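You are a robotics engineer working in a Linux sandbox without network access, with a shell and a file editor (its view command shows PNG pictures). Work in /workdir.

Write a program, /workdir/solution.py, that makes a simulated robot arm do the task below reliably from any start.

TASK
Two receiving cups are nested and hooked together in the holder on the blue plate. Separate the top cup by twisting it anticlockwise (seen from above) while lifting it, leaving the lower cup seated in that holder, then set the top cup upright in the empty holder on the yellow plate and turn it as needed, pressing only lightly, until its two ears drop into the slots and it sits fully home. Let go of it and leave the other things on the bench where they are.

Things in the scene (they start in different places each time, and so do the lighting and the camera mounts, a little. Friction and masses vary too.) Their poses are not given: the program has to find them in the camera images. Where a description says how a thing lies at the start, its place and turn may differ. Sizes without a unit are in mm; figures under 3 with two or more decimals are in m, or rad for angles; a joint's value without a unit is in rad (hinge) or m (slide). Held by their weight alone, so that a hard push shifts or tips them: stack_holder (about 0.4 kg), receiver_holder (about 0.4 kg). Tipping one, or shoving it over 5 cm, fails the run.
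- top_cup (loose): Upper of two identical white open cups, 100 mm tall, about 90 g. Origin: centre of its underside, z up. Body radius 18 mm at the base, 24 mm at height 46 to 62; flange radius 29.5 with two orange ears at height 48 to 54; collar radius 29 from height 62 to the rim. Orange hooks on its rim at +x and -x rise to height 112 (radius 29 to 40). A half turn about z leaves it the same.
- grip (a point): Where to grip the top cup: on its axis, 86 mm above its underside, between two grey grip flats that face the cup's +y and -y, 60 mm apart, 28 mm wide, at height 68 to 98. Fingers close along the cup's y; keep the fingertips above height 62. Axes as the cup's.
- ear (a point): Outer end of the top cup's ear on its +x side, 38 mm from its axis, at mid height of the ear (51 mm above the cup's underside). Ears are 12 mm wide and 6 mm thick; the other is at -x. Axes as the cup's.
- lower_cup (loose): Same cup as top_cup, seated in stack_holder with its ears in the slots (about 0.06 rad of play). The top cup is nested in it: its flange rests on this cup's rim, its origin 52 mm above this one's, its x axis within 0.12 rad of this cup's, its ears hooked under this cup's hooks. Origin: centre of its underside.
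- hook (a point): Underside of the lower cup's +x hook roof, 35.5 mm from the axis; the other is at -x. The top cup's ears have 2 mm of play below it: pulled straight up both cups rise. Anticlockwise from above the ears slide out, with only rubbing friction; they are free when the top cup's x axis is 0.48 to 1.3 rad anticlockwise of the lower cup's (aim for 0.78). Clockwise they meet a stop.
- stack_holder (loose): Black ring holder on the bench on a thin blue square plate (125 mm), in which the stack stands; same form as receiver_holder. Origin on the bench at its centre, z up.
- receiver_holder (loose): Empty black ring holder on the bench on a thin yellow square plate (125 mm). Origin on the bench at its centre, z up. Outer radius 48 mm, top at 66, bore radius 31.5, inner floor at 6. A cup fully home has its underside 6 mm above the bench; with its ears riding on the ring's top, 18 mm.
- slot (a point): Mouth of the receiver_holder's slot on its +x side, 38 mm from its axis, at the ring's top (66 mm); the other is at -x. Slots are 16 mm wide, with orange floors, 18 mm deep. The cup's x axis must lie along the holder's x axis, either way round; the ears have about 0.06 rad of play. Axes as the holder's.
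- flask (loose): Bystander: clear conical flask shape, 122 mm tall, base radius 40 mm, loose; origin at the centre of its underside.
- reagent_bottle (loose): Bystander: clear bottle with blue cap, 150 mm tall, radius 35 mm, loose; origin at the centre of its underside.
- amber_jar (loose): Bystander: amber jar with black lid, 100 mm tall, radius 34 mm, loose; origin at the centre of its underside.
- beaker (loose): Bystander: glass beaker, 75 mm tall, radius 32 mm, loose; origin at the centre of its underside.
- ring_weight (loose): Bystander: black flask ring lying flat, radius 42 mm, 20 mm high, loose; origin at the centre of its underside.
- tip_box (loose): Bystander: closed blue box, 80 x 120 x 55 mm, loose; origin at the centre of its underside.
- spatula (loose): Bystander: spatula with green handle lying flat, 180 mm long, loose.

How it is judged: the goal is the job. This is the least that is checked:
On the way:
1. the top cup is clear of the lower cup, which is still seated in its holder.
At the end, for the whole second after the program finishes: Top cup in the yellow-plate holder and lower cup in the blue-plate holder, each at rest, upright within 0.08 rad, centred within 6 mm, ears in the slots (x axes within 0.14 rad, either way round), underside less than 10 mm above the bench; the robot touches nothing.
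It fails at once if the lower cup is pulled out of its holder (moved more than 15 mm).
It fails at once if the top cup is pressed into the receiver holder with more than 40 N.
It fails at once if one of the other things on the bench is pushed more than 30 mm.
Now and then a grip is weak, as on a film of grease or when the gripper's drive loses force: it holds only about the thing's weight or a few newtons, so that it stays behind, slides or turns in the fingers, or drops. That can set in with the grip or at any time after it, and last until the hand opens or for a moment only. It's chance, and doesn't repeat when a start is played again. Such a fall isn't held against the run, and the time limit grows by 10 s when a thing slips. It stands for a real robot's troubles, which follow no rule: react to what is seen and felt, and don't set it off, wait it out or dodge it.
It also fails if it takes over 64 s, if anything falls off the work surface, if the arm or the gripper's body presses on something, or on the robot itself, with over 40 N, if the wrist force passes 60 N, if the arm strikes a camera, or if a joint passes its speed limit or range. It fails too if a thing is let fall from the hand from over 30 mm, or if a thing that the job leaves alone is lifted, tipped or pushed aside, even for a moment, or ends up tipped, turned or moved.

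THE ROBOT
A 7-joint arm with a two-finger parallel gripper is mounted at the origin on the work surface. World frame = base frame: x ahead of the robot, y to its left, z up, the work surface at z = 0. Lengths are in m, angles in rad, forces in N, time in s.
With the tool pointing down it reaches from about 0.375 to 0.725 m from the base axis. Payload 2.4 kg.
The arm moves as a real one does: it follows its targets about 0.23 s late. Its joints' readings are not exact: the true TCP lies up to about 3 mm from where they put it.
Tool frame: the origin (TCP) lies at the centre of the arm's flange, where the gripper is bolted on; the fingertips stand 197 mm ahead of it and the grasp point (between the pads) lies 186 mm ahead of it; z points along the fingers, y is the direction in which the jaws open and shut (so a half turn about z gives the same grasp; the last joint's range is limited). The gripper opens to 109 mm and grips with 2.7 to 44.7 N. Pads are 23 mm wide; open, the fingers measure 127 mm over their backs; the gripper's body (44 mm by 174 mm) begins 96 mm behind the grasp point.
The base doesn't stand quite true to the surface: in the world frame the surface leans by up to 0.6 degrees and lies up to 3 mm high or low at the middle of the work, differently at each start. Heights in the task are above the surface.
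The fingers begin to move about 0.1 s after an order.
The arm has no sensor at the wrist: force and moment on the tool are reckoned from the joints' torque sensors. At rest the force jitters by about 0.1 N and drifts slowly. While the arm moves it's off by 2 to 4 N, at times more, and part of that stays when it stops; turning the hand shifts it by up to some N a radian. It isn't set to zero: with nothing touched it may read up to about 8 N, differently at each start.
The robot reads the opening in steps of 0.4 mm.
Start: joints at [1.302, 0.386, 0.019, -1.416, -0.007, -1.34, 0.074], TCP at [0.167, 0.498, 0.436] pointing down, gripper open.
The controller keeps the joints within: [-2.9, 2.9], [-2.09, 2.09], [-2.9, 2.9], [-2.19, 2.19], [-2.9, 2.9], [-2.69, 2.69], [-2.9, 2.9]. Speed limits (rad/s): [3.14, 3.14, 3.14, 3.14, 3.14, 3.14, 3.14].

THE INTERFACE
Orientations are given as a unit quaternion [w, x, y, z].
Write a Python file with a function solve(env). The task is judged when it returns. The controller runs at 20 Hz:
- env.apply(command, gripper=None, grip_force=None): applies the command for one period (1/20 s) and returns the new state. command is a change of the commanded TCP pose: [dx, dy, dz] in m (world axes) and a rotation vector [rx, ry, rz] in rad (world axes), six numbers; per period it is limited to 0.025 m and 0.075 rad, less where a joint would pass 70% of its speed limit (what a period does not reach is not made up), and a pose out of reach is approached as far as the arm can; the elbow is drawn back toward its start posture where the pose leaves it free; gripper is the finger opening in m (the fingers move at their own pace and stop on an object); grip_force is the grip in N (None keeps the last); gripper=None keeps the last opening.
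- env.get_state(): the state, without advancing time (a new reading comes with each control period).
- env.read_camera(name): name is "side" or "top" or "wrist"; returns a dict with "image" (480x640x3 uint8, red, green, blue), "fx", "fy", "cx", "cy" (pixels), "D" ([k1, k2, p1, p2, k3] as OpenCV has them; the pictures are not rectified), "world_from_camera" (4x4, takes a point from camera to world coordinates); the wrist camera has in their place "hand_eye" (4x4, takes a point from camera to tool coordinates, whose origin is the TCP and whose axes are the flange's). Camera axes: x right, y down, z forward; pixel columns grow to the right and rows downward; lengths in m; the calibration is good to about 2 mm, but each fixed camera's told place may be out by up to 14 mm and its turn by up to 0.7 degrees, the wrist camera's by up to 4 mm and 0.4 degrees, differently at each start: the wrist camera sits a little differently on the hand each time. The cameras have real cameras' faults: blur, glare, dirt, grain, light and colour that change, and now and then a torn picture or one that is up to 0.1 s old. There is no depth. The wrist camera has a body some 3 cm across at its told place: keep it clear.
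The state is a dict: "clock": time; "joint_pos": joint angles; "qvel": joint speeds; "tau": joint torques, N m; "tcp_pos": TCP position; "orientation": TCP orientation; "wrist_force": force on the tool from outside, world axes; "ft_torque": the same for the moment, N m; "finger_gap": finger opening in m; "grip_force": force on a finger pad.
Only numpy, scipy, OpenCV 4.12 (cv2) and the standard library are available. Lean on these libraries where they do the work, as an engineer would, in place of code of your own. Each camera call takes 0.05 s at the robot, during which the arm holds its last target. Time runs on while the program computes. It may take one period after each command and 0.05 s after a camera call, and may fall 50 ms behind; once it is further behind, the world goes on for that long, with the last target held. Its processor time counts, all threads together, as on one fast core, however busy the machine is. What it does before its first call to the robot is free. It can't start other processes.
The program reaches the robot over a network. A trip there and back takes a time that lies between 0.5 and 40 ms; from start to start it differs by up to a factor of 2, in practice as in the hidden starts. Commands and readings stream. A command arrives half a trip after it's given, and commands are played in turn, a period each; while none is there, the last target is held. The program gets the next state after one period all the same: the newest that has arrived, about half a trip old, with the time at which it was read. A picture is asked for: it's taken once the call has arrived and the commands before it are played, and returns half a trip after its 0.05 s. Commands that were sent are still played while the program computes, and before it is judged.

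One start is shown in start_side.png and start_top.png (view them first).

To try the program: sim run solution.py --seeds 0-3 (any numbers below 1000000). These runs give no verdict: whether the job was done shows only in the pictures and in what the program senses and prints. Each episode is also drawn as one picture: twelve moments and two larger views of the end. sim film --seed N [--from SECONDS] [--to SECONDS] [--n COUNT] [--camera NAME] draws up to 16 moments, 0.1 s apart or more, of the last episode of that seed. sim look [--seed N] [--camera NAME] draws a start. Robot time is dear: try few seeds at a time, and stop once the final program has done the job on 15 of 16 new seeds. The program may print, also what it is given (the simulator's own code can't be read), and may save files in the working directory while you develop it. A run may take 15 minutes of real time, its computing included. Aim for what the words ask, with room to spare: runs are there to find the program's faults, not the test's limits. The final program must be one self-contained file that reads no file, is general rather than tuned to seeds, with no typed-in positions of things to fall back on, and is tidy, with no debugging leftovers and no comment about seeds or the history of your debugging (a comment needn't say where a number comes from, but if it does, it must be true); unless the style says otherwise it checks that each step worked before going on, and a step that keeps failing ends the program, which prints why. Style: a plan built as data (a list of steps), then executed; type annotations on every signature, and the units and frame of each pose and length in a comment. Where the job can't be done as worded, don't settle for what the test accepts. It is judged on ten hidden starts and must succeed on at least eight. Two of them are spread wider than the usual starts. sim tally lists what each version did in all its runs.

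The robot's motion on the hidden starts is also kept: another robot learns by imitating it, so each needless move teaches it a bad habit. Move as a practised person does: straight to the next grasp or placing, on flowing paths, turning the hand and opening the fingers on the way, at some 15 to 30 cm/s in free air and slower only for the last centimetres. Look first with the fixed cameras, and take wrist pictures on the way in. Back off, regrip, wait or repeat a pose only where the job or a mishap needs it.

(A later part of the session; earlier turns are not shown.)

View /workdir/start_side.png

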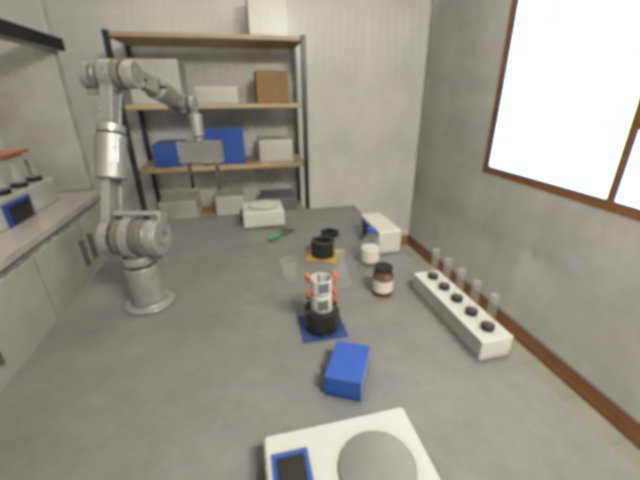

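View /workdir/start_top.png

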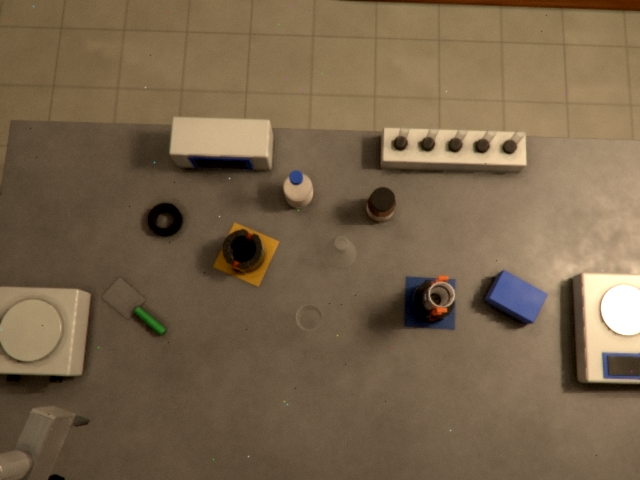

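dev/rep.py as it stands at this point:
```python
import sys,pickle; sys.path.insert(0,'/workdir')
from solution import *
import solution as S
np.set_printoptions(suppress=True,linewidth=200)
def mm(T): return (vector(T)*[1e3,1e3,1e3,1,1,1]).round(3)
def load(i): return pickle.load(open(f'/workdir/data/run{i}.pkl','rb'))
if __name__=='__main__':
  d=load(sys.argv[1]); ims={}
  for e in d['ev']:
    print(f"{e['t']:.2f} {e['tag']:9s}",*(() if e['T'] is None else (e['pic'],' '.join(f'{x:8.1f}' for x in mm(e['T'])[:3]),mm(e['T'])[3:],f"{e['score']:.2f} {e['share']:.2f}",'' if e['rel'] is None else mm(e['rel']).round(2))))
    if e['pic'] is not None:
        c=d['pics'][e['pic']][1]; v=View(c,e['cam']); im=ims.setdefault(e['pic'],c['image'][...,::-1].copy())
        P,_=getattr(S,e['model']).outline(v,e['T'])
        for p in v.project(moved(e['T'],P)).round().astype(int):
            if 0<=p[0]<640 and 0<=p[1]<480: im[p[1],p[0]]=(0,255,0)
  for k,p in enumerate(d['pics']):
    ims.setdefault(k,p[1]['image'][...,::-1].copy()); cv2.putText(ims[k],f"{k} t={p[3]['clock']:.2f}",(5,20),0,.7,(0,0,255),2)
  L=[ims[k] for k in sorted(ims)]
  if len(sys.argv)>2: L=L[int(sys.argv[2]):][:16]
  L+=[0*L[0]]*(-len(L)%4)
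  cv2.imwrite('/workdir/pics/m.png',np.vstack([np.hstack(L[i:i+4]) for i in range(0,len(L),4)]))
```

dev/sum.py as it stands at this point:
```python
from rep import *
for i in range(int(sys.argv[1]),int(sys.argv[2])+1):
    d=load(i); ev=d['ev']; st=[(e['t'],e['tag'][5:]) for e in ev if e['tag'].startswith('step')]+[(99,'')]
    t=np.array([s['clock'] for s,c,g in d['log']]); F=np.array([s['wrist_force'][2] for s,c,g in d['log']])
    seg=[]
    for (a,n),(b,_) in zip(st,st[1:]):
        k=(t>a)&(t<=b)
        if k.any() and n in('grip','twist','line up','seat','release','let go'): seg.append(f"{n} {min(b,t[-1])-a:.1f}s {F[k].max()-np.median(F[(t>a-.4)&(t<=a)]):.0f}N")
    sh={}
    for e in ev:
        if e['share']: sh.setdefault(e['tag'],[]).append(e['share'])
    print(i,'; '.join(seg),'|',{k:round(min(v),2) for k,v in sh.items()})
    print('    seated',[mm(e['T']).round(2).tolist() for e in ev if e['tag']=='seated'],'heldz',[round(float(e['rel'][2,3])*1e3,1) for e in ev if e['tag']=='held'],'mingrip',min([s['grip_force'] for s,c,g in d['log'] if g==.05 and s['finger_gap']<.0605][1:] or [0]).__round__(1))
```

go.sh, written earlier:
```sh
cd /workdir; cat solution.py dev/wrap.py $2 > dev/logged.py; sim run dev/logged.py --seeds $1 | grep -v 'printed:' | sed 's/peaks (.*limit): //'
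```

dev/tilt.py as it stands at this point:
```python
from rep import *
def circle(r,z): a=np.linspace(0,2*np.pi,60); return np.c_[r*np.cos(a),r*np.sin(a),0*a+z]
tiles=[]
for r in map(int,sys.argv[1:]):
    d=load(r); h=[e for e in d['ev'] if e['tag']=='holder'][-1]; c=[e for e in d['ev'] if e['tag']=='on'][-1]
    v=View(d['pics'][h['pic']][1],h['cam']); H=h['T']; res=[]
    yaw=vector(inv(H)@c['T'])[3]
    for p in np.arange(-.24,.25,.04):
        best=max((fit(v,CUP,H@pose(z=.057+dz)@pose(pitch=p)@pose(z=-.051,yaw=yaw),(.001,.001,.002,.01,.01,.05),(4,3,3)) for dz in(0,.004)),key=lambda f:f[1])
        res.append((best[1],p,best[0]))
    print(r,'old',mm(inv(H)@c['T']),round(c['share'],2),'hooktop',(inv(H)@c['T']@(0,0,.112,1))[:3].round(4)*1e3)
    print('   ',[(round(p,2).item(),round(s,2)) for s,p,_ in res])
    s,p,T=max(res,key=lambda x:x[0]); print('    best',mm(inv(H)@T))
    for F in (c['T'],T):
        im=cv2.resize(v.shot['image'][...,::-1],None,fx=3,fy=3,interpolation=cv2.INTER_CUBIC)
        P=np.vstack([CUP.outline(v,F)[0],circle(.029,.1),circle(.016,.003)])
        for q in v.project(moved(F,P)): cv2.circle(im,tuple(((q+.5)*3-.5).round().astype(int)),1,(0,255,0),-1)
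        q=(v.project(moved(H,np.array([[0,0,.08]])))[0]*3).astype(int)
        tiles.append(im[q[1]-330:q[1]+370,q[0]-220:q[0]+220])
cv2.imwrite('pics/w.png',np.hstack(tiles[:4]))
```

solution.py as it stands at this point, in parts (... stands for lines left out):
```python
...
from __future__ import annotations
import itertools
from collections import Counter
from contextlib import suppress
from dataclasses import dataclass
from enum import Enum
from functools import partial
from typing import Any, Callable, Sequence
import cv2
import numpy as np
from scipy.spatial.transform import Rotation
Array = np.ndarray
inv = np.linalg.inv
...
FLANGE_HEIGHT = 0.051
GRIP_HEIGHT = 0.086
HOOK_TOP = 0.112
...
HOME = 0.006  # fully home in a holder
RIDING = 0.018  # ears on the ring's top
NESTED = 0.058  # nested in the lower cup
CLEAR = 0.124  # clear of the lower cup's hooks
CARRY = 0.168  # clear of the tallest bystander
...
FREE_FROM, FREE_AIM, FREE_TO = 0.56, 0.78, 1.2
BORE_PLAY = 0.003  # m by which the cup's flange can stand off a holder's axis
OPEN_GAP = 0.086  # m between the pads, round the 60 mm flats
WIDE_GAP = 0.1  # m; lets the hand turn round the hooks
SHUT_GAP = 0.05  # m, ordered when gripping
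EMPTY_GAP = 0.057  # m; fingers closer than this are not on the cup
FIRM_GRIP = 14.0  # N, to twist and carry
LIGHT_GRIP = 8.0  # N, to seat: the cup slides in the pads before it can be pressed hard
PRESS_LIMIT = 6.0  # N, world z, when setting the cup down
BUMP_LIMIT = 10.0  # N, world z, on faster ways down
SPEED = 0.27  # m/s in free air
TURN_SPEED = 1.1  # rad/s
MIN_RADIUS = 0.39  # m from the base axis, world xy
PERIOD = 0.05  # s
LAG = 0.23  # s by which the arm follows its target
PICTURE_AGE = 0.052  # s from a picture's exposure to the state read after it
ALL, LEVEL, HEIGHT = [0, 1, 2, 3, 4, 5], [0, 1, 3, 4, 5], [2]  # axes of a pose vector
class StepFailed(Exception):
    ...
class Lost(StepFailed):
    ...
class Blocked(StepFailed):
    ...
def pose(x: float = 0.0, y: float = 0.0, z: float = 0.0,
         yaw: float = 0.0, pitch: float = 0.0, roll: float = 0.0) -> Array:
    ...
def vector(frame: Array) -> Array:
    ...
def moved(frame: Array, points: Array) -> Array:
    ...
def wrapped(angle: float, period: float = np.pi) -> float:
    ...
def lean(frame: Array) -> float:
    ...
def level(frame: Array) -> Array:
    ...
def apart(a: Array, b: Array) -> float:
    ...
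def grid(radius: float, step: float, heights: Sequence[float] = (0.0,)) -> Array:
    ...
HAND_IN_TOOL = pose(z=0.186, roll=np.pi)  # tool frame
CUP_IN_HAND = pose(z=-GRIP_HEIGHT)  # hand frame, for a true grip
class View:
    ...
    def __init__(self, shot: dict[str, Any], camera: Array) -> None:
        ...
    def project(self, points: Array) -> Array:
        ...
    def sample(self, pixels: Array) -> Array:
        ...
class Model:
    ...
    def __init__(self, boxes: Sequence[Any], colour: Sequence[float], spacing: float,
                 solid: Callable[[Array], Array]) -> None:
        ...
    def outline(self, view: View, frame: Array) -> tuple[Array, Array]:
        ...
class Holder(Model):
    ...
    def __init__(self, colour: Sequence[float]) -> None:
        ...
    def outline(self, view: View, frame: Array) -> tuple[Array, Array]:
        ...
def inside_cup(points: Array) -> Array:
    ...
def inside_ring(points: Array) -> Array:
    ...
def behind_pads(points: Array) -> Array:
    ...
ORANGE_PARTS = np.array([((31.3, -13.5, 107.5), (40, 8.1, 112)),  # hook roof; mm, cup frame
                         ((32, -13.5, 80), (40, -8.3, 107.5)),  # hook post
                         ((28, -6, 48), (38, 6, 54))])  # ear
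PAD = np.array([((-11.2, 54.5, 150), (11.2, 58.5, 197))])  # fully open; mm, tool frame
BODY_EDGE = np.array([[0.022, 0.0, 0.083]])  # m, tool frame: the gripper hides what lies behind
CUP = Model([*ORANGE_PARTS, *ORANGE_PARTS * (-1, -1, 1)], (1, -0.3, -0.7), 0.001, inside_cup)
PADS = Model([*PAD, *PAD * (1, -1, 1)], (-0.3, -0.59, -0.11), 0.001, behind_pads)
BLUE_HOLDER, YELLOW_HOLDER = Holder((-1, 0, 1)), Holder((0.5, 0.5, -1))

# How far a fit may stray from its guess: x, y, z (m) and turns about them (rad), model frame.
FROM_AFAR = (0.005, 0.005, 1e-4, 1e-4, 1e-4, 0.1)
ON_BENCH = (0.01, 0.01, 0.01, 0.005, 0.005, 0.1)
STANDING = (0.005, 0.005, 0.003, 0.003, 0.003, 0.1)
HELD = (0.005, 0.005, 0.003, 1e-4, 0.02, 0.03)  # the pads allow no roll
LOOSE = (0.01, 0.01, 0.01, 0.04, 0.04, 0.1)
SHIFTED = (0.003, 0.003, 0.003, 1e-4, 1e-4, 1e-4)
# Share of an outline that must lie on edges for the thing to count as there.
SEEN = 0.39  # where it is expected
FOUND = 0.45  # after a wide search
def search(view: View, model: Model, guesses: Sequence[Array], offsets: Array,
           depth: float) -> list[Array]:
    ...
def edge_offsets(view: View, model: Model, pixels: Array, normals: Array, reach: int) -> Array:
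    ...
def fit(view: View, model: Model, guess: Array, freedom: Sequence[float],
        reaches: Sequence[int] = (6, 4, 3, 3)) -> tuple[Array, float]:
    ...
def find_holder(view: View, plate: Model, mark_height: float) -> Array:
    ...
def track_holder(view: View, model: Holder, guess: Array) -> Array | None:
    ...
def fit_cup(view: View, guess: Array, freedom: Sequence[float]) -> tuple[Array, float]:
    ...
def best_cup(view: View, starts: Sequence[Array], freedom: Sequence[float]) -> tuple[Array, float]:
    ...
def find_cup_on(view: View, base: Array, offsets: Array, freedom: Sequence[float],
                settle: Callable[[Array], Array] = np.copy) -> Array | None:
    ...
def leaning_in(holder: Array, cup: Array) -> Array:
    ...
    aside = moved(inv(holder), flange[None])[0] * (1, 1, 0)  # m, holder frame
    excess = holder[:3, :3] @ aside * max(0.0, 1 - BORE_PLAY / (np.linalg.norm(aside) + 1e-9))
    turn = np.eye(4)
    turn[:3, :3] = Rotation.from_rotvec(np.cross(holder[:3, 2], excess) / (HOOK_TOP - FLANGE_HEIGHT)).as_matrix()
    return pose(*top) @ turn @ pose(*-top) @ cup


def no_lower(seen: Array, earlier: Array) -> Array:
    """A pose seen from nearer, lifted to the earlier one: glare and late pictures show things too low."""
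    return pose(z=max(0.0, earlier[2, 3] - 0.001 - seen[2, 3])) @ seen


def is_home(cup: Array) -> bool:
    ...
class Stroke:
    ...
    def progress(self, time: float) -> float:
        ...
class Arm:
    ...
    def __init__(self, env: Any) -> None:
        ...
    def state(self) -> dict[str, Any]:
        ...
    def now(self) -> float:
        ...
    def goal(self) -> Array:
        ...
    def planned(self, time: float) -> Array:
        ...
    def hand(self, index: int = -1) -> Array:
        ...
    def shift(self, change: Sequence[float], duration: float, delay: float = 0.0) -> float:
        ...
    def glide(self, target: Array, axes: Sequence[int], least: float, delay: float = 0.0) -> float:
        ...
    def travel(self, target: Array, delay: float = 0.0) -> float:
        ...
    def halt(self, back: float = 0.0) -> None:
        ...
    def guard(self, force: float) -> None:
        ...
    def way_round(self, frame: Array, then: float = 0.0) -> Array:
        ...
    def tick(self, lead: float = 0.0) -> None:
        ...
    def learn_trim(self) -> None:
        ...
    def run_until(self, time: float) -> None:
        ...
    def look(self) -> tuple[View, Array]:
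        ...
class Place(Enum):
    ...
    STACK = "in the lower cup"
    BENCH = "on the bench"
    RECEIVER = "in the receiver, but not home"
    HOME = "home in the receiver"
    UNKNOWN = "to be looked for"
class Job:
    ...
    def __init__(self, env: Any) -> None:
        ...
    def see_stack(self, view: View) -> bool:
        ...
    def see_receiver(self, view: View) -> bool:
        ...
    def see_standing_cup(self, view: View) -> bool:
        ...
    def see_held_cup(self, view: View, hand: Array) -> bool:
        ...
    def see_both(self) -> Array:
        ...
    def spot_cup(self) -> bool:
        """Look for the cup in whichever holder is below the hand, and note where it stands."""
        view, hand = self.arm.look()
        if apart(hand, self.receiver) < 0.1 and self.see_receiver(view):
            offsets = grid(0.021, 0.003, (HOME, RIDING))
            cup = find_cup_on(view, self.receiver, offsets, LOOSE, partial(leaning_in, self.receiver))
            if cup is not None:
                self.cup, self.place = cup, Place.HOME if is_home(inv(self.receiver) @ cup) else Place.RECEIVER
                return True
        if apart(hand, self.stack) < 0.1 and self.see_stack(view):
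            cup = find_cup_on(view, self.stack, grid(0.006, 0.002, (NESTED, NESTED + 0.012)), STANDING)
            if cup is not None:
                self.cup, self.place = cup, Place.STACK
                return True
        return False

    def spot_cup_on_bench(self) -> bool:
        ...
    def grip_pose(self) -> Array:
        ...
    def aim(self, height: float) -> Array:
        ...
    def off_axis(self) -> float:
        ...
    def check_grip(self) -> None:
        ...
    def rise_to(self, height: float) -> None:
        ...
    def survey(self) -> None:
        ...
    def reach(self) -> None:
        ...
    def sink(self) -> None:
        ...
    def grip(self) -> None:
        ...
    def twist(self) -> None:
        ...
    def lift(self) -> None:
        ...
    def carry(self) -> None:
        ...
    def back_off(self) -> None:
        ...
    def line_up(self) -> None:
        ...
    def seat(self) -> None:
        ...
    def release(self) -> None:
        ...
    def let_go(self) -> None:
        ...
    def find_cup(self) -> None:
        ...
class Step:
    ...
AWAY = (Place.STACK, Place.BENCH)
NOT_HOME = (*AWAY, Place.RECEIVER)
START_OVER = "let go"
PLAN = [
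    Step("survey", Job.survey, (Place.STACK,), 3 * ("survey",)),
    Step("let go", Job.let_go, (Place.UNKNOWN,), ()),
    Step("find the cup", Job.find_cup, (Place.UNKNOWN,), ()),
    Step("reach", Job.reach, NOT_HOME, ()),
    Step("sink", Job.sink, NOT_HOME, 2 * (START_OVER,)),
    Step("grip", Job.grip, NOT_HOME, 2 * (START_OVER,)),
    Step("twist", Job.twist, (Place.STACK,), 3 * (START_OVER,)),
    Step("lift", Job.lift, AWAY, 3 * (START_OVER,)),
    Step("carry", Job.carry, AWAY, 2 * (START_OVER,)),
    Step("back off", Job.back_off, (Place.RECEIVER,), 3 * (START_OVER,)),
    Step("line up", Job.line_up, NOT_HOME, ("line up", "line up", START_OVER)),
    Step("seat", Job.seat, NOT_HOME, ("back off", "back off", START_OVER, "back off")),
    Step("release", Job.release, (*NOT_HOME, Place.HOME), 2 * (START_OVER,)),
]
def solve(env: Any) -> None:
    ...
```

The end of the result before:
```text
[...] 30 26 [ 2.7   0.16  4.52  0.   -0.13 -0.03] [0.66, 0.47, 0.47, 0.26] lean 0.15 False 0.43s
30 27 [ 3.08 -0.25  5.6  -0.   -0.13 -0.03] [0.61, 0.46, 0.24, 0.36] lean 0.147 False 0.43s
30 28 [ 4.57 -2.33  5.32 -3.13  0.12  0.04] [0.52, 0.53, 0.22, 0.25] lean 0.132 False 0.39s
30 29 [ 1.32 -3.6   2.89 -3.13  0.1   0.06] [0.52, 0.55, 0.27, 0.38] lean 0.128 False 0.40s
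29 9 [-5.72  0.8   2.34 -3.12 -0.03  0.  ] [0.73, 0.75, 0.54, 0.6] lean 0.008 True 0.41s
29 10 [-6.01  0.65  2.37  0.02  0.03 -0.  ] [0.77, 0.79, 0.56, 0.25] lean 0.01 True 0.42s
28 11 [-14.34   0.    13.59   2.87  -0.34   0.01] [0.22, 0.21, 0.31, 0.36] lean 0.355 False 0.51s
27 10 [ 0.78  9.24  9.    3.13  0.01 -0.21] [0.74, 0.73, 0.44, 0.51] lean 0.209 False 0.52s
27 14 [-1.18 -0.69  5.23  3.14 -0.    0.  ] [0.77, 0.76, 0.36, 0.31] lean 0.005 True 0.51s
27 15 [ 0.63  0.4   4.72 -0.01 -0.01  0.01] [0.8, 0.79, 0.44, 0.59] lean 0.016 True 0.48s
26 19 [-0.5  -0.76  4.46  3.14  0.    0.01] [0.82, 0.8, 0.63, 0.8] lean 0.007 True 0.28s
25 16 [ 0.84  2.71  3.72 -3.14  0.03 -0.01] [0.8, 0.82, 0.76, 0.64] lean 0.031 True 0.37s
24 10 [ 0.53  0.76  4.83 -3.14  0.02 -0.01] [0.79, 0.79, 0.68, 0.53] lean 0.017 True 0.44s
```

```bash
cd /workdir && cat > dev/on3.py <<'E'
from rep import *
for r in map(int,sys.argv[1:]):
    d=load(r); done=set()
    for c in [e for e in d['ev'] if e['tag']=='on']:
        h=[e for e in d['ev'] if e['tag']=='holder' and e['pic']==c['pic'] and 'YELLOW' in e['model']]
        if not h or c['pic'] in done: continue
        done.add(c['pic']); h=h[0]; v=View(d['pics'][h['pic']][1],h['cam']); H=h['T']
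        if r in(34,35): H=no_lower(H,pose(z=.006))
        v.last_row=min(475,v.project(moved(h['cam']@inv(v.shot['hand_eye']),BODY_EDGE))[0,1]-4)
        T,s=fit_cup(v,search(v,CUP,[H@pose(z=HOME,yaw=y) for y in (-.05,0,.05)],grid(.004,.002),.0025)[0],(.005,.005,.003,1e-3,1e-3,.1))
        L=inv(H)@leaning_in(H,T)
        print(r,c['pic'],mm(inv(H)@T).round(2),round(s,2),'lean',round(lean(L),3),is_home(L))
E
python3 dev/on3.py 37 36 35 34 33 32 31 30 29 28 27 26 25 24 23 22 21 20 19 18
```

```text
37 14 [-1.37  0.34  9.84  0.01 -0.    0.  ] 0.11 lean 0.0 True
37 15 [-0.05  3.89 10.24 -0.08 -0.   -0.  ] 0.24 lean 0.015 True
37 16 [-4.78  5.62  4.91 -0.11 -0.   -0.  ] 0.44 lean 0.072 False
37 20 [ 0.21  5.6   9.94 -0.05 -0.   -0.  ] 0.21 lean 0.043 True
37 24 [ 0.13  5.92  9.22 -0.03 -0.   -0.  ] 0.19 lean 0.048 True
36 9 [ 2.92 -3.71  8.37  0.05  0.    0.  ] 0.38 lean 0.028 True
36 17 [ 5.64 -3.88 12.68  0.06 -0.    0.  ] 0.35 lean 0.063 False
36 27 [-0.45 -0.33  4.07  0.    0.    0.  ] 0.73 lean 0.0 True
35 20 [ 1.   -0.35  2.98 -0.02 -0.   -0.  ] 0.55 lean 0.0 True
34 10 [ 1.5   0.04  3.34 -0.03 -0.   -0.  ] 0.55 lean 0.0 True
33 13 [-0.6  -0.87  5.24 -0.   -0.    0.  ] 0.64 lean 0.0 True
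32 17 [-1.36 -0.42  5.16  0.   -0.    0.  ] 0.79 lean 0.0 True
31 16 [-0.67 -0.59  4.21 -0.   -0.    0.  ] 0.75 lean 0.0 True
30 26 [-8.48  2.55  2.08  0.01  0.   -0.  ] 0.41 lean 0.096 False
30 27 [-3.93  1.77  8.57 -0.02 -0.   -0.  ] 0.38 lean 0.022 True
30 28 [-0.89  1.22 18.83  0.03  0.    0.  ] 0.6 lean 0.0 False
30 29 [-0.87  1.3  19.48  0.03  0.   -0.  ] 0.55 lean 0.0 False
29 9 [-2.01  0.92  4.75  0.02 -0.   -0.  ] 0.75 lean 0.0 True
29 10 [-2.11  0.93  4.67  0.02 -0.   -0.  ] 0.77 lean 0.0 True
28 11 [ 5.74 -1.2   2.45 -0.01  0.    0.  ] 0.17 lean 0.047 True
27 10 [-2.29 -6.8   1.36  0.04  0.    0.  ] 0.16 lean 0.069 False
27 14 [-1.03 -0.16  5.24 -0.    0.   -0.  ] 0.75 lean 0.0 True
27 15 [-0.96 -0.39  4.16 -0.01 -0.    0.  ] 0.77 lean 0.0 True
26 19 [-0.7  -0.1   4.42 -0.   -0.   -0.  ] 0.85 lean 0.0 True
25 16 [-1.7   1.29  3.49  0.   -0.    0.  ] 0.75 lean 0.0 True
24 10 [-1.12  0.13  4.32  0.   -0.    0.  ] 0.77 lean 0.0 True
23 10 [-0.05 -0.7   6.08 -0.   -0.    0.  ] 0.77 lean 0.0 True
22 10 [-0.58 -0.69  4.63  0.   -0.    0.  ] 0.76 lean 0.0 True
21 10 [-1.22 -0.35  4.5   0.   -0.    0.  ] 0.82 lean 0.0 True
20 10 [-0.4  -0.38  5.04  0.   -0.   -0.  ] 0.84 lean 0.0 True
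19 10 [-0.14 -0.74  5.1   0.   -0.    0.  ] 0.74 lean 0.0 True
18 10 [-0.54 -0.42  5.04 -0.   -0.    0.  ] 0.81 lean 0.0 True
```

```bash
cd /workdir && python3 - <<'E'
s=open('solution.py').read()
def rep(a,b,n=1):
    global s
    assert s.count(a)==n,(a,s.count(a)); s=s.replace(a,b)
rep("STANDING = (0.005, 0.005, 0.003, 0.003, 0.003, 0.1)","STANDING = (0.005, 0.005, 0.003, 0.001, 0.001, 0.1)")
rep('''def no_lower(''','''def find_cup_in(view: View, holder: Array) -> Array | None:
    """The pose of a cup in the holder: home if that fits the picture well, else riding or leaning."""
    guesses = [holder @ pose(z=HOME, yaw=yaw) for yaw in (-0.05, 0.0, 0.05)]
    cup, share = fit_cup(view, search(view, CUP, guesses, grid(0.004, 0.002), 0.0025)[0], STANDING)
    if share > 0.5 and is_home(inv(holder) @ leaning_in(holder, cup)):
        return cup
    return find_cup_on(view, holder, grid(0.021, 0.003, (HOME, RIDING)), LOOSE, partial(leaning_in, holder))


def no_lower(''')
rep('''            offsets = grid(0.021, 0.003, (HOME, RIDING))
            cup = find_cup_on(view, self.receiver, offsets, LOOSE, partial(leaning_in, self.receiver))
''','''            cup = find_cup_in(view, self.receiver)
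''')
open('solution.py','w').write(s)
E
bash dev/go.sh 28 dev/inj.py; cat dev/inj_base.py > dev/inj2.py; echo "_HOOK=_mk('line up',0.6,.12)" >> dev/inj2.py; bash dev/go.sh 27 dev/inj2.py;  python3 dev/sum.py 38 39
```

```text
seed 28: ran (15.6 s, 0.17 s of it while the program computed)
  {'wrist_N': 15.12, 'joint_speed': 0.35}
    'seat' failed: the ears did not drop into the slots. Going on from 'back off'.
    The top cup sits home in the receiver.
    run 38 t 14.3 final [-1.284, -0.309, 4.319, -0.007, -0.0, -0.0]
seed 28 drawn, picture: /workdir/pics/film_53_28.png
1 run
seed 27: ran (13.42 s, 0.15 s of it while the program computed)
  {'wrist_N': 5.57, 'joint_speed': 0.35}
    'line up' failed: the cup slipped out of the fingers. Going on from 'let go'.
    The top cup sits home in the receiver.
    run 39 t 12.1 final [-0.976, -1.245, 5.281, -0.008, -0.0, 0.0]
seed 27 drawn, picture: /workdir/pics/film_54_27.png
1 run
38 grip 0.4s 3N; twist 1.1s 3N; line up 1.6s 3N; seat 0.8s 16N; line up 1.1s 3N; seat 1.0s 1N; release 1.0s 2N | {'top': 0.87, 'pads': 0.93, 'holder': 0.76, 'standing': 0.63, 'held': 0.56}
    seated [[0.01, 0.31, 17.36, 0.16, -0.01, 0.0], [0.42, -0.19, 6.86, -0.0, -0.02, 0.0]] heldz [-85.8, -87.1, -85.8, -85.5, -84.1, -83.7, -83.5, -82.8, -83.7] mingrip 7.9
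39 grip 0.4s 4N; twist 1.0s 5N; line up 1.0s 3N; let go 0.8s 4N; release 1.0s 0N | {'top': 0.87, 'pads': 0.91, 'holder': 0.82, 'standing': 0.7, 'held': 0.66}
    seated [] heldz [-83.7, -83.1, -83.4] mingrip 0.0
```

```bash
cd /workdir && cat > dev/inj.py <<'E'
_aim=Job.aim
def _bad(j,h):
    n=sum(x['tag']=='seated' for x in _L)
    return _aim(j,h)@pose(y=.004 if n<3 else 0)
Job.aim=_bad
_off=Job.off_axis
Job.off_axis=lambda j: abs(_off(j)-.004) if sum(x['tag']=='seated' for x in _L)<3 else _off(j)
E
bash dev/go.sh 29 dev/inj.py; python3 dev/sum.py 40 40; python3 dev/rep.py 40 12| cut -c1-150 | tail -50
```

```text
seed 29: ran (44.55 s, 0.78 s of it while the program computed)
  {'wrist_N': 15.98, 'joint_speed': 0.35}
    'seat' failed: the ears did not drop into the slots. Going on from 'back off'.
    'seat' failed: the ears did not drop into the slots. Going on from 'back off'.
    'seat' failed: the ears did not drop into the slots. Going on from 'let go'.
    'back off' failed: the cup stayed behind. Going on from 'let go'.
    'line up' failed: the cup is not in the hand. Going on from 'let go'.
    'back off' failed: the cup stayed behind. Going on from 'let go'.
    'back off' failed: the cup stayed behind. Going on from 'let go'.
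    'seat' failed: the ears did not drop into the slots. Going on from 'back off'.
    Giving up at 'seat': the ears did not drop into the slots.
    run 40 t 43.1 final [-5.533, 6.786, 9.053, 3.115, -0.088, -0.11]
seed 29 drawn, picture: /workdir/pics/film_55_29.png
1 run
40 grip 0.4s 1N; twist 1.0s -1N; line up 1.1s 3N; seat 0.8s 17N; line up 1.0s 3N; seat 0.8s 17N; line up 1.0s 5N; seat 0.8s 17N; let go 1.2s 1N; grip 0.4s 0N; let go 1.5s 3N; grip 0.4s 0N; line up 1.6s 2N; let go 1.3s 4N; grip 0.4s 1N; let go 1.6s 4N; grip 0.5s 1N; let go 1.5s 3N; grip 0.5s 0N; line up 1.0s 3N; seat 0.8s 15N; line up 1.0s 3N; seat 0.9s 15N | {'top': 0.67, 'pads': 0.91, 'holder': 0.73, 'standing': 0.29, 'held': 0.28, 'on': 0.21}
    seated [[1.98, 3.28, 17.24, 0.0, -0.01, -0.0], [0.67, 3.32, 17.52, 0.0, -0.01, -0.01], [-0.0, 3.46, 16.61, 0.0, -0.01, -0.0], [0.66, -0.4, 17.2, -0.01, 0.02, -0.01], [-1.14, -3.01, 15.1, -0.0, 0.04, -0.01]] heldz [-83.0, -83.4, -82.9, -83.3, -82.8, -82.8, -82.9, -82.6, -82.7, -82.9, -82.7, -82.7, -82.9, -82.9, -85.9, -84.7, -86.6, -85.3, -85.1, -86.4, -84.3, -85.2, -88.6, -84.7, -101.7, -102.1, -84.7, -97.9, -102.2, -84.9, -99.2, -102.2, -85.0, -97.7, -101.6, -85.0, -98.2, -101.4, -85.3, -97.9, -101.6, -85.1, -98.8, -101.5, -85.2, -99.2, -98.6, -85.3, -94.8, -99.0, -85.6, -97.6, -98.9, -84.7, -85.9, -78.6, -85.5, -86.5, -78.7, -85.2, -86.1, -84.6, -84.7, -90.1, -90.2, -84.7, -90.1, -89.9, -84.7, -90.2, -90.5, -83.2, -88.8, -89.1, -83.3, -83.4, -87.7, -88.4, -83.1, -88.0, -83.0, -82.4, -83.6, -85.3] mingrip 8.0
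35.75 step find the cup
35.92 holder    47    573.6   -259.0      2.8 [-0.165 -0.009  0.005] 0.00 0.91 
35.92 standing  47    577.2   -263.7     14.3 [-0.15  -0.009  0.005] 0.00 0.42 [  0.55   2.68 -92.52   0.    -0.01   0.01]
35.92 on        47    569.2   -251.4     11.9 [ 2.95  -0.079 -0.116] 0.00 0.63 [ -9.21  13.69 -94.93   3.1   -0.08  -0.12]
35.92 on        47    569.4   -252.1     15.5 [-0.18   0.086  0.111] 0.00 0.59 [ -8.91  13.01 -91.3   -0.03   0.09   0.12]
35.92 on        47    570.0   -253.0     10.1 [-0.142  0.05   0.086] 0.00 0.49 [ -8.17  12.23 -96.72   0.01   0.05   0.09]
35.92 on        47    569.8   -252.9      9.9 [ 2.913 -0.059 -0.11 ] 0.00 0.52 [ -8.41  12.26 -96.9    3.06  -0.06  -0.11]
35.92 found     None    569.2   -251.4     11.9 [ 2.95  -0.079 -0.116] 0.00 0.00 
35.92 final     None     -5.5      6.8      9.1 [ 3.115 -0.088 -0.11 ] 0.00 0.00 
35.92 step reach
35.92 step sink
36.08 standing  48    569.4   -251.3     11.7 [-0.189  0.079  0.116] 0.00 0.78 [ -8.99  13.78 -95.06  -0.04   0.08   0.12]
36.75 standing  49    569.4   -251.3     11.2 [-0.192  0.079  0.116] 0.00 0.81 [ -7.04  10.48 -90.85  -0.01   0.08   0.12]
36.90 step grip
37.40 step back off
38.42 held      50    567.4   -261.8     45.6 [-0.156  0.075 -0.001] 0.00 0.40 [ -6.68  -0.72 -84.67   0.03   0.08   0.  ]
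38.42 held      50    551.7   -259.5     40.1 [-0.199  0.192 -0.005] 0.00 0.36 [-22.57  -1.38 -90.15  -0.01   0.19  -0.  ]
38.42 held      50    552.1   -259.4     40.1 [-0.198  0.189 -0.005] 0.00 0.38 [-22.22  -1.23 -90.2   -0.01   0.19  -0.  ]
38.42 step line up
38.58 held      51    567.3   -262.7     46.4 [-0.138  0.075  0.001] 0.00 0.47 [ -6.65  -1.46 -84.66   0.05   0.08   0.  ]
38.58 held      51    551.9   -259.9     40.9 [-0.206  0.19  -0.006] 0.00 0.36 [-22.36  -1.58 -90.14  -0.02   0.19  -0.  ]
38.58 held      51    552.2   -259.2     41.1 [-0.185  0.188 -0.002] 0.00 0.34 [-22.12  -0.87 -89.92   0.01   0.19   0.  ]
38.63 holder    51    572.9   -258.4      3.0 [-0.164 -0.008  0.006] 0.00 0.77 
39.40 held      52    571.4   -259.7     36.7 [-0.158  0.012 -0.003] 0.00 0.46 [ -6.64  -1.61 -84.72   0.06   0.08   0.  ]
39.40 held      52    556.3   -256.8     30.2 [-0.228  0.127 -0.006] 0.00 0.37 [-22.48  -1.99 -90.2   -0.01   0.19  -0.  ]
39.40 held      52    556.6   -256.7     30.0 [-0.226  0.124 -0.005] 0.00 0.33 [-22.16  -1.85 -90.49  -0.01   0.19  -0.  ]
39.45 holder    52    573.1   -258.6      2.7 [-0.163 -0.011  0.006] 0.00 0.78 
39.45 step seat
40.22 held      53    573.3   -259.4     20.1 [-0.172  0.004 -0.005] 0.00 0.52 [ -6.57  -1.17 -83.19   0.04   0.08   0.  ]
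40.22 held      53    557.9   -256.4     13.3 [-0.229  0.122 -0.006] 0.00 0.37 [-22.72  -1.48 -88.83  -0.01   0.2   -0.  ]
40.22 held      53    558.1   -256.6     13.0 [-0.221  0.118 -0.005] 0.00 0.39 [-22.52  -1.7  -89.15  -0.     0.19  -0.  ]
40.27 holder    53    573.0   -258.9      2.9 [-0.163 -0.012  0.005] 0.00 0.81 
40.27 seated    None      0.7     -0.4     17.2 [-0.009  0.016 -0.009] 0.00 0.00 
40.27 step back off
41.27 held      54    570.6   -259.1     53.8 [-0.194  0.025 -0.003] 0.00 0.55 [ -7.94  -1.9  -83.27   0.02   0.09   0.  ]
41.27 step line up
41.43 held      55    570.5   -259.3     54.4 [-0.195  0.026 -0.003] 0.00 0.53 [ -8.08  -1.9  -83.43   0.02   0.09   0.  ]
41.43 held      55    557.3   -256.5     49.3 [-0.222  0.13  -0.004] 0.00 0.39 [-21.89  -1.94 -87.67  -0.     0.2   -0.  ]
41.43 held      55    557.8   -255.9     48.6 [-0.238  0.123 -0.005] 0.00 0.42 [-21.62  -1.27 -88.38  -0.02   0.19  -0.  ]
41.48 holder    55    573.2   -258.4      3.3 [-0.16  -0.01   0.004] 0.00 0.79 
42.24 held      56    573.2   -259.7     42.5 [-0.163  0.005 -0.005] 0.00 0.54 [ -8.07  -1.98 -83.12   0.02   0.1    0.  ]
42.24 held      56    560.3   -257.1     36.4 [-0.193  0.104 -0.006] 0.00 0.35 [-21.77  -1.76 -87.98  -0.01   0.19  -0.  ]
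42.24 held      56    573.0   -259.3     42.5 [-0.177  0.009 -0.004] 0.00 0.41 [ -8.38  -1.63 -83.04   0.01   0.1    0.  ]
42.29 holder    56    573.1   -258.6      3.4 [-0.159 -0.009  0.005] 0.00 0.78 
42.29 step seat
43.10 held      57    571.3   -261.6     18.2 [-0.161  0.03  -0.006] 0.00 0.45 [-10.63  -2.52 -82.39   0.02   0.12   0.  ]
43.10 held      57    562.5   -259.0     16.1 [-0.188  0.11  -0.006] 0.00 0.34 [-19.88  -1.5  -83.63  -0.     0.2   -0.  ]
43.10 held      57    563.5   -259.2     14.6 [-0.2    0.089 -0.007] 0.00 0.35 [-19.02  -1.6  -85.27  -0.02   0.18  -0.  ]
43.15 holder    57    573.1   -258.8      3.1 [-0.158 -0.012  0.005] 0.00 0.78 
43.15 seated    None     -1.1     -3.0     15.1 [-0.002  0.042 -0.011] 0.00 0.00
```

```bash
cd /workdir && python3 dev/rep.py 40 18| cut -c1-150 | sed -n 55,125p; python3 - <<'E'
import sys; sys.path.insert(0,'dev')
from rep import *
d=load(40); ims=[]
for k in (20,23,24,28,50,53):
    c=d['pics'][k]; im=cv2.resize(c[1]['image'][130:480,170:450,::-1],None,fx=2,fy=2); cv2.putText(im,f"{k} gap {c[3]['finger_gap']*1e3:.1f}",(5,25),0,.9,(0,0,255),2); ims.append(im)
cv2.imwrite('pics/w.png',np.vstack([np.hstack(ims[:3]),np.hstack(ims[3:])]))
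E
```

View /workdir/pics/w.png

```text
17.12 on        19    578.2   -253.1     11.5 [ 2.976  0.066 -0.168] 0.00 0.66 [  4.09   4.76 -90.93  -3.14   0.06  -0.17]
17.12 on        19    578.5   -252.7     11.6 [-0.167 -0.068  0.172] 0.00 0.67 [  4.24   5.2  -90.84  -0.    -0.07   0.18]
17.12 on        19    574.8   -256.5     11.7 [ 0.073 -0.037  0.037] 0.00 0.21 [  1.24   0.83 -90.78   0.24  -0.04   0.04]
17.12 on        19    578.6   -253.9     11.8 [-0.113 -0.076  0.138] 0.00 0.70 [  4.53   4.02 -90.7    0.05  -0.07   0.14]
17.12 found     None    578.6   -253.9     11.8 [-0.113 -0.076  0.138] 0.00 0.00 
17.12 final     None      3.2      7.3      8.6 [ 0.053 -0.066  0.133] 0.00 0.00 
17.12 step reach
17.12 step sink
17.29 standing  20    578.5   -254.1     11.7 [-0.12  -0.075  0.139] 0.00 0.67 [  4.41   3.6  -90.7    0.05  -0.07   0.14]
17.96 standing  21    578.4   -253.9     11.3 [-0.116 -0.075  0.139] 0.00 0.65 [  5.83  12.59 -90.24   0.01  -0.07   0.14]
18.11 step grip
18.56 step back off
19.57 held      22    576.0   -266.9     44.3 [-0.105 -0.069 -0.004] 0.00 0.34 [  5.27  -1.51 -85.88   0.01  -0.07  -0.  ]
19.57 held      22    576.9   -267.0     45.5 [-0.104 -0.073 -0.004] 0.00 0.33 [  6.18  -1.54 -84.68   0.01  -0.07  -0.  ]
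19.57 held      22    573.6   -266.5     43.6 [-0.105 -0.051 -0.004] 0.00 0.34 [  2.91  -1.43 -86.61   0.01  -0.05  -0.  ]
19.74 held      23    575.8   -267.1     45.6 [-0.1   -0.065 -0.004] 0.00 0.32 [  5.11  -1.7  -85.3    0.01  -0.06  -0.  ]
19.74 held      23    576.3   -267.1     45.8 [-0.103 -0.07  -0.004] 0.00 0.34 [  5.68  -1.64 -85.12   0.01  -0.07  -0.  ]
19.74 held      23    573.9   -266.8     44.5 [-0.103 -0.052 -0.003] 0.00 0.33 [  3.18  -1.55 -86.4    0.01  -0.05  -0.  ]
19.74 step let go
19.91 held      24    576.7   -267.2     46.9 [-0.107 -0.071 -0.004] 0.00 0.34 [  6.1   -1.46 -84.3    0.01  -0.07  -0.  ]
19.91 held      24    575.9   -267.2     46.0 [-0.105 -0.067 -0.004] 0.00 0.36 [  5.3   -1.53 -85.18   0.01  -0.06  -0.  ]
19.91 held      24    570.2   -266.5     42.5 [-0.107 -0.028 -0.004] 0.00 0.35 [ -0.49  -1.45 -88.62   0.01  -0.03  -0.  ]
21.21 step find the cup
21.38 holder    25    574.3   -260.6      3.2 [-0.165 -0.009  0.006] 0.00 0.93 
21.38 standing  25    570.0   -265.5      7.8 [-0.175 -0.009  0.006] 0.00 0.31 [ -1.13  -0.26 -98.93  -0.06  -0.01   0.01]
21.38 on        25    577.8   -251.8     11.7 [-0.171 -0.047  0.156] 0.00 0.86 [  5.12  14.22 -94.94  -0.06  -0.04   0.16]
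21.38 on        25    577.8   -252.1     11.7 [ 2.97   0.047 -0.154] 0.00 0.82 [  5.09  13.94 -95.02   3.08   0.04  -0.16]
21.38 on        25    570.7   -252.8      6.8 [ 2.935 -0.    -0.147] 0.00 0.53 [ -1.88  12.48 -99.87   3.05  -0.    -0.15]
21.38 on        25    577.8   -253.2     11.4 [-0.144 -0.055  0.132] 0.00 0.67 [  5.22  12.88 -95.31  -0.03  -0.05   0.14]
21.38 found     None    577.8   -251.8     11.7 [-0.171 -0.047  0.156] 0.00 0.00 
21.38 final     None      2.1      9.2      8.5 [-0.005 -0.038  0.15 ] 0.00 0.00 
21.38 step reach
21.38 step sink
21.71 standing  26    577.7   -251.8     11.6 [-0.171 -0.047  0.156] 0.00 0.86 [  5.11  14.22 -94.99  -0.06  -0.04   0.16]
22.37 standing  27    577.9   -251.8     12.1 [-0.171 -0.047  0.157] 0.00 0.79 [  3.62  13.88 -90.35  -0.01  -0.04   0.16]
22.52 step grip
22.97 step back off
23.98 held      28    575.8   -266.4     46.2 [-0.132 -0.047 -0.005] 0.00 0.42 [  4.32  -1.16 -84.7    0.04  -0.04  -0.  ]
23.98 held      28    539.8   -258.4     29.1 [-0.133  0.205  0.005] 0.00 0.34 [ -32.53    0.72 -101.74    0.04    0.21    0.01]
23.98 held      28    540.0   -259.2     28.7 [-0.144  0.2    0.001] 0.00 0.30 [ -32.23   -0.03 -102.14    0.03    0.2     0.  ]
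23.98 step line up
24.13 held      29    575.8   -266.6     46.9 [-0.129 -0.048 -0.005] 0.00 0.39 [  4.39  -1.29 -84.72   0.04  -0.05  -0.  ]
24.13 held      29    538.9   -259.3     33.6 [-0.135  0.241  0.005] 0.00 0.37 [-33.28  -0.25 -97.86   0.04   0.24   0.01]
24.13 held      29    539.8   -259.6     29.3 [-0.154  0.201 -0.001] 0.00 0.34 [ -32.29   -0.37 -102.18    0.02    0.2     0.  ]
24.18 holder    29    574.5   -260.5      3.0 [-0.164 -0.01   0.005] 0.00 0.81 
24.94 held      30    576.5   -262.6     37.7 [-0.16  -0.035 -0.006] 0.00 0.36 [  4.2   -1.38 -84.92   0.04  -0.04  -0.  ]
24.94 held      30    539.7   -254.5     23.8 [-0.201  0.243 -0.004] 0.00 0.28 [-33.32  -0.78 -99.18   0.     0.23   0.  ]
24.94 held      30    542.1   -253.3     20.8 [-0.16   0.203  0.004] 0.00 0.33 [ -31.2     0.92 -102.22    0.04    0.19    0.01]
25.15 held      31    575.4   -262.5     30.9 [-0.16  -0.033 -0.006] 0.00 0.34 [  4.24  -1.51 -84.97   0.04  -0.05  -0.  ]
25.15 held      31    538.2   -253.8     18.6 [-0.193  0.259 -0.001] 0.00 0.29 [-33.74  -0.6  -97.74   0.01   0.25   0.  ]
25.15 held      31    541.4   -254.3     14.7 [-0.192  0.203 -0.002] 0.00 0.31 [ -30.52   -0.44 -101.59    0.02    0.19    0.  ]
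25.36 held      32    574.8   -262.1     28.9 [-0.163 -0.03  -0.006] 0.00 0.38 [  3.94  -1.32 -85.04   0.04  -0.04  -0.  ]
25.36 held      32    538.1   -254.3     16.3 [-0.195  0.254 -0.002] 0.00 0.31 [-33.46  -1.05 -98.2    0.01   0.24   0.  ]
25.36 held      32    541.6   -254.0     13.0 [-0.179  0.199  0.   ] 0.00 0.28 [ -30.02   -0.07 -101.43    0.03    0.19    0.  ]
25.57 held      33    574.8   -262.1     28.2 [-0.164 -0.032 -0.006] 0.00 0.36 [  4.12  -1.25 -85.33   0.04  -0.05  -0.  ]
25.57 held      33    537.9   -254.0     16.2 [-0.188  0.259 -0.   ] 0.00 0.35 [-33.55  -0.86 -97.86   0.02   0.24   0.  ]
25.57 held      33    540.9   -254.5     12.5 [-0.194  0.202 -0.002] 0.00 0.30 [ -30.39   -0.64 -101.56    0.01    0.19    0.  ]
25.62 step let go
25.79 held      34    574.8   -262.0     28.3 [-0.163 -0.031 -0.006] 0.00 0.38 [  4.09  -1.22 -85.11   0.04  -0.04  -0.  ]
25.79 held      34    537.6   -253.8     15.1 [-0.198  0.255 -0.004] 0.00 0.30 [-33.81  -0.66 -98.85   0.01   0.24   0.  ]
25.79 held      34    541.2   -254.6     12.5 [-0.189  0.2   -0.003] 0.00 0.33 [ -30.12   -0.62 -101.47    0.02    0.19    0.  ]
26.89 step find the cup
27.06 holder    35    574.5   -259.4      3.0 [-0.164 -0.009  0.006] 0.00 0.91 
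27.06 standing  35    573.2   -263.5     18.0 [-0.216 -0.009  0.006] 0.00 0.33 [  2.82  -4.48 -86.16  -0.01  -0.02   0.01]
27.06 on        35    576.2   -248.1     20.7 [ 2.934  0.002 -0.151] 0.00 0.70 [  2.62  11.18 -83.37   3.14   0.02  -0.15]
27.06 on        35    576.4   -247.1     20.9 [-0.204 -0.003  0.16 ] 0.00 0.73 [  2.67  12.2  -83.22  -0.    -0.02   0.16]
27.06 on        35    576.2   -248.7     20.7 [-0.173 -0.007  0.134] 0.00 0.63 [  2.73  10.6  -83.36   0.03  -0.02   0.14]
27.06 on        35    576.6   -246.1     21.2 [ 2.938  0.001 -0.171] 0.00 0.74 [  2.65  13.29 -82.93   3.14   0.02  -0.17]
27.06 found     None    575.9   -250.1     20.5 [ 2.937  0.002 -0.134] 0.00 0.00 
27.06 final     None     -0.0      9.5     17.4 [ 3.102 -0.007 -0.128] 0.00 0.00 
27.06 step reach
```

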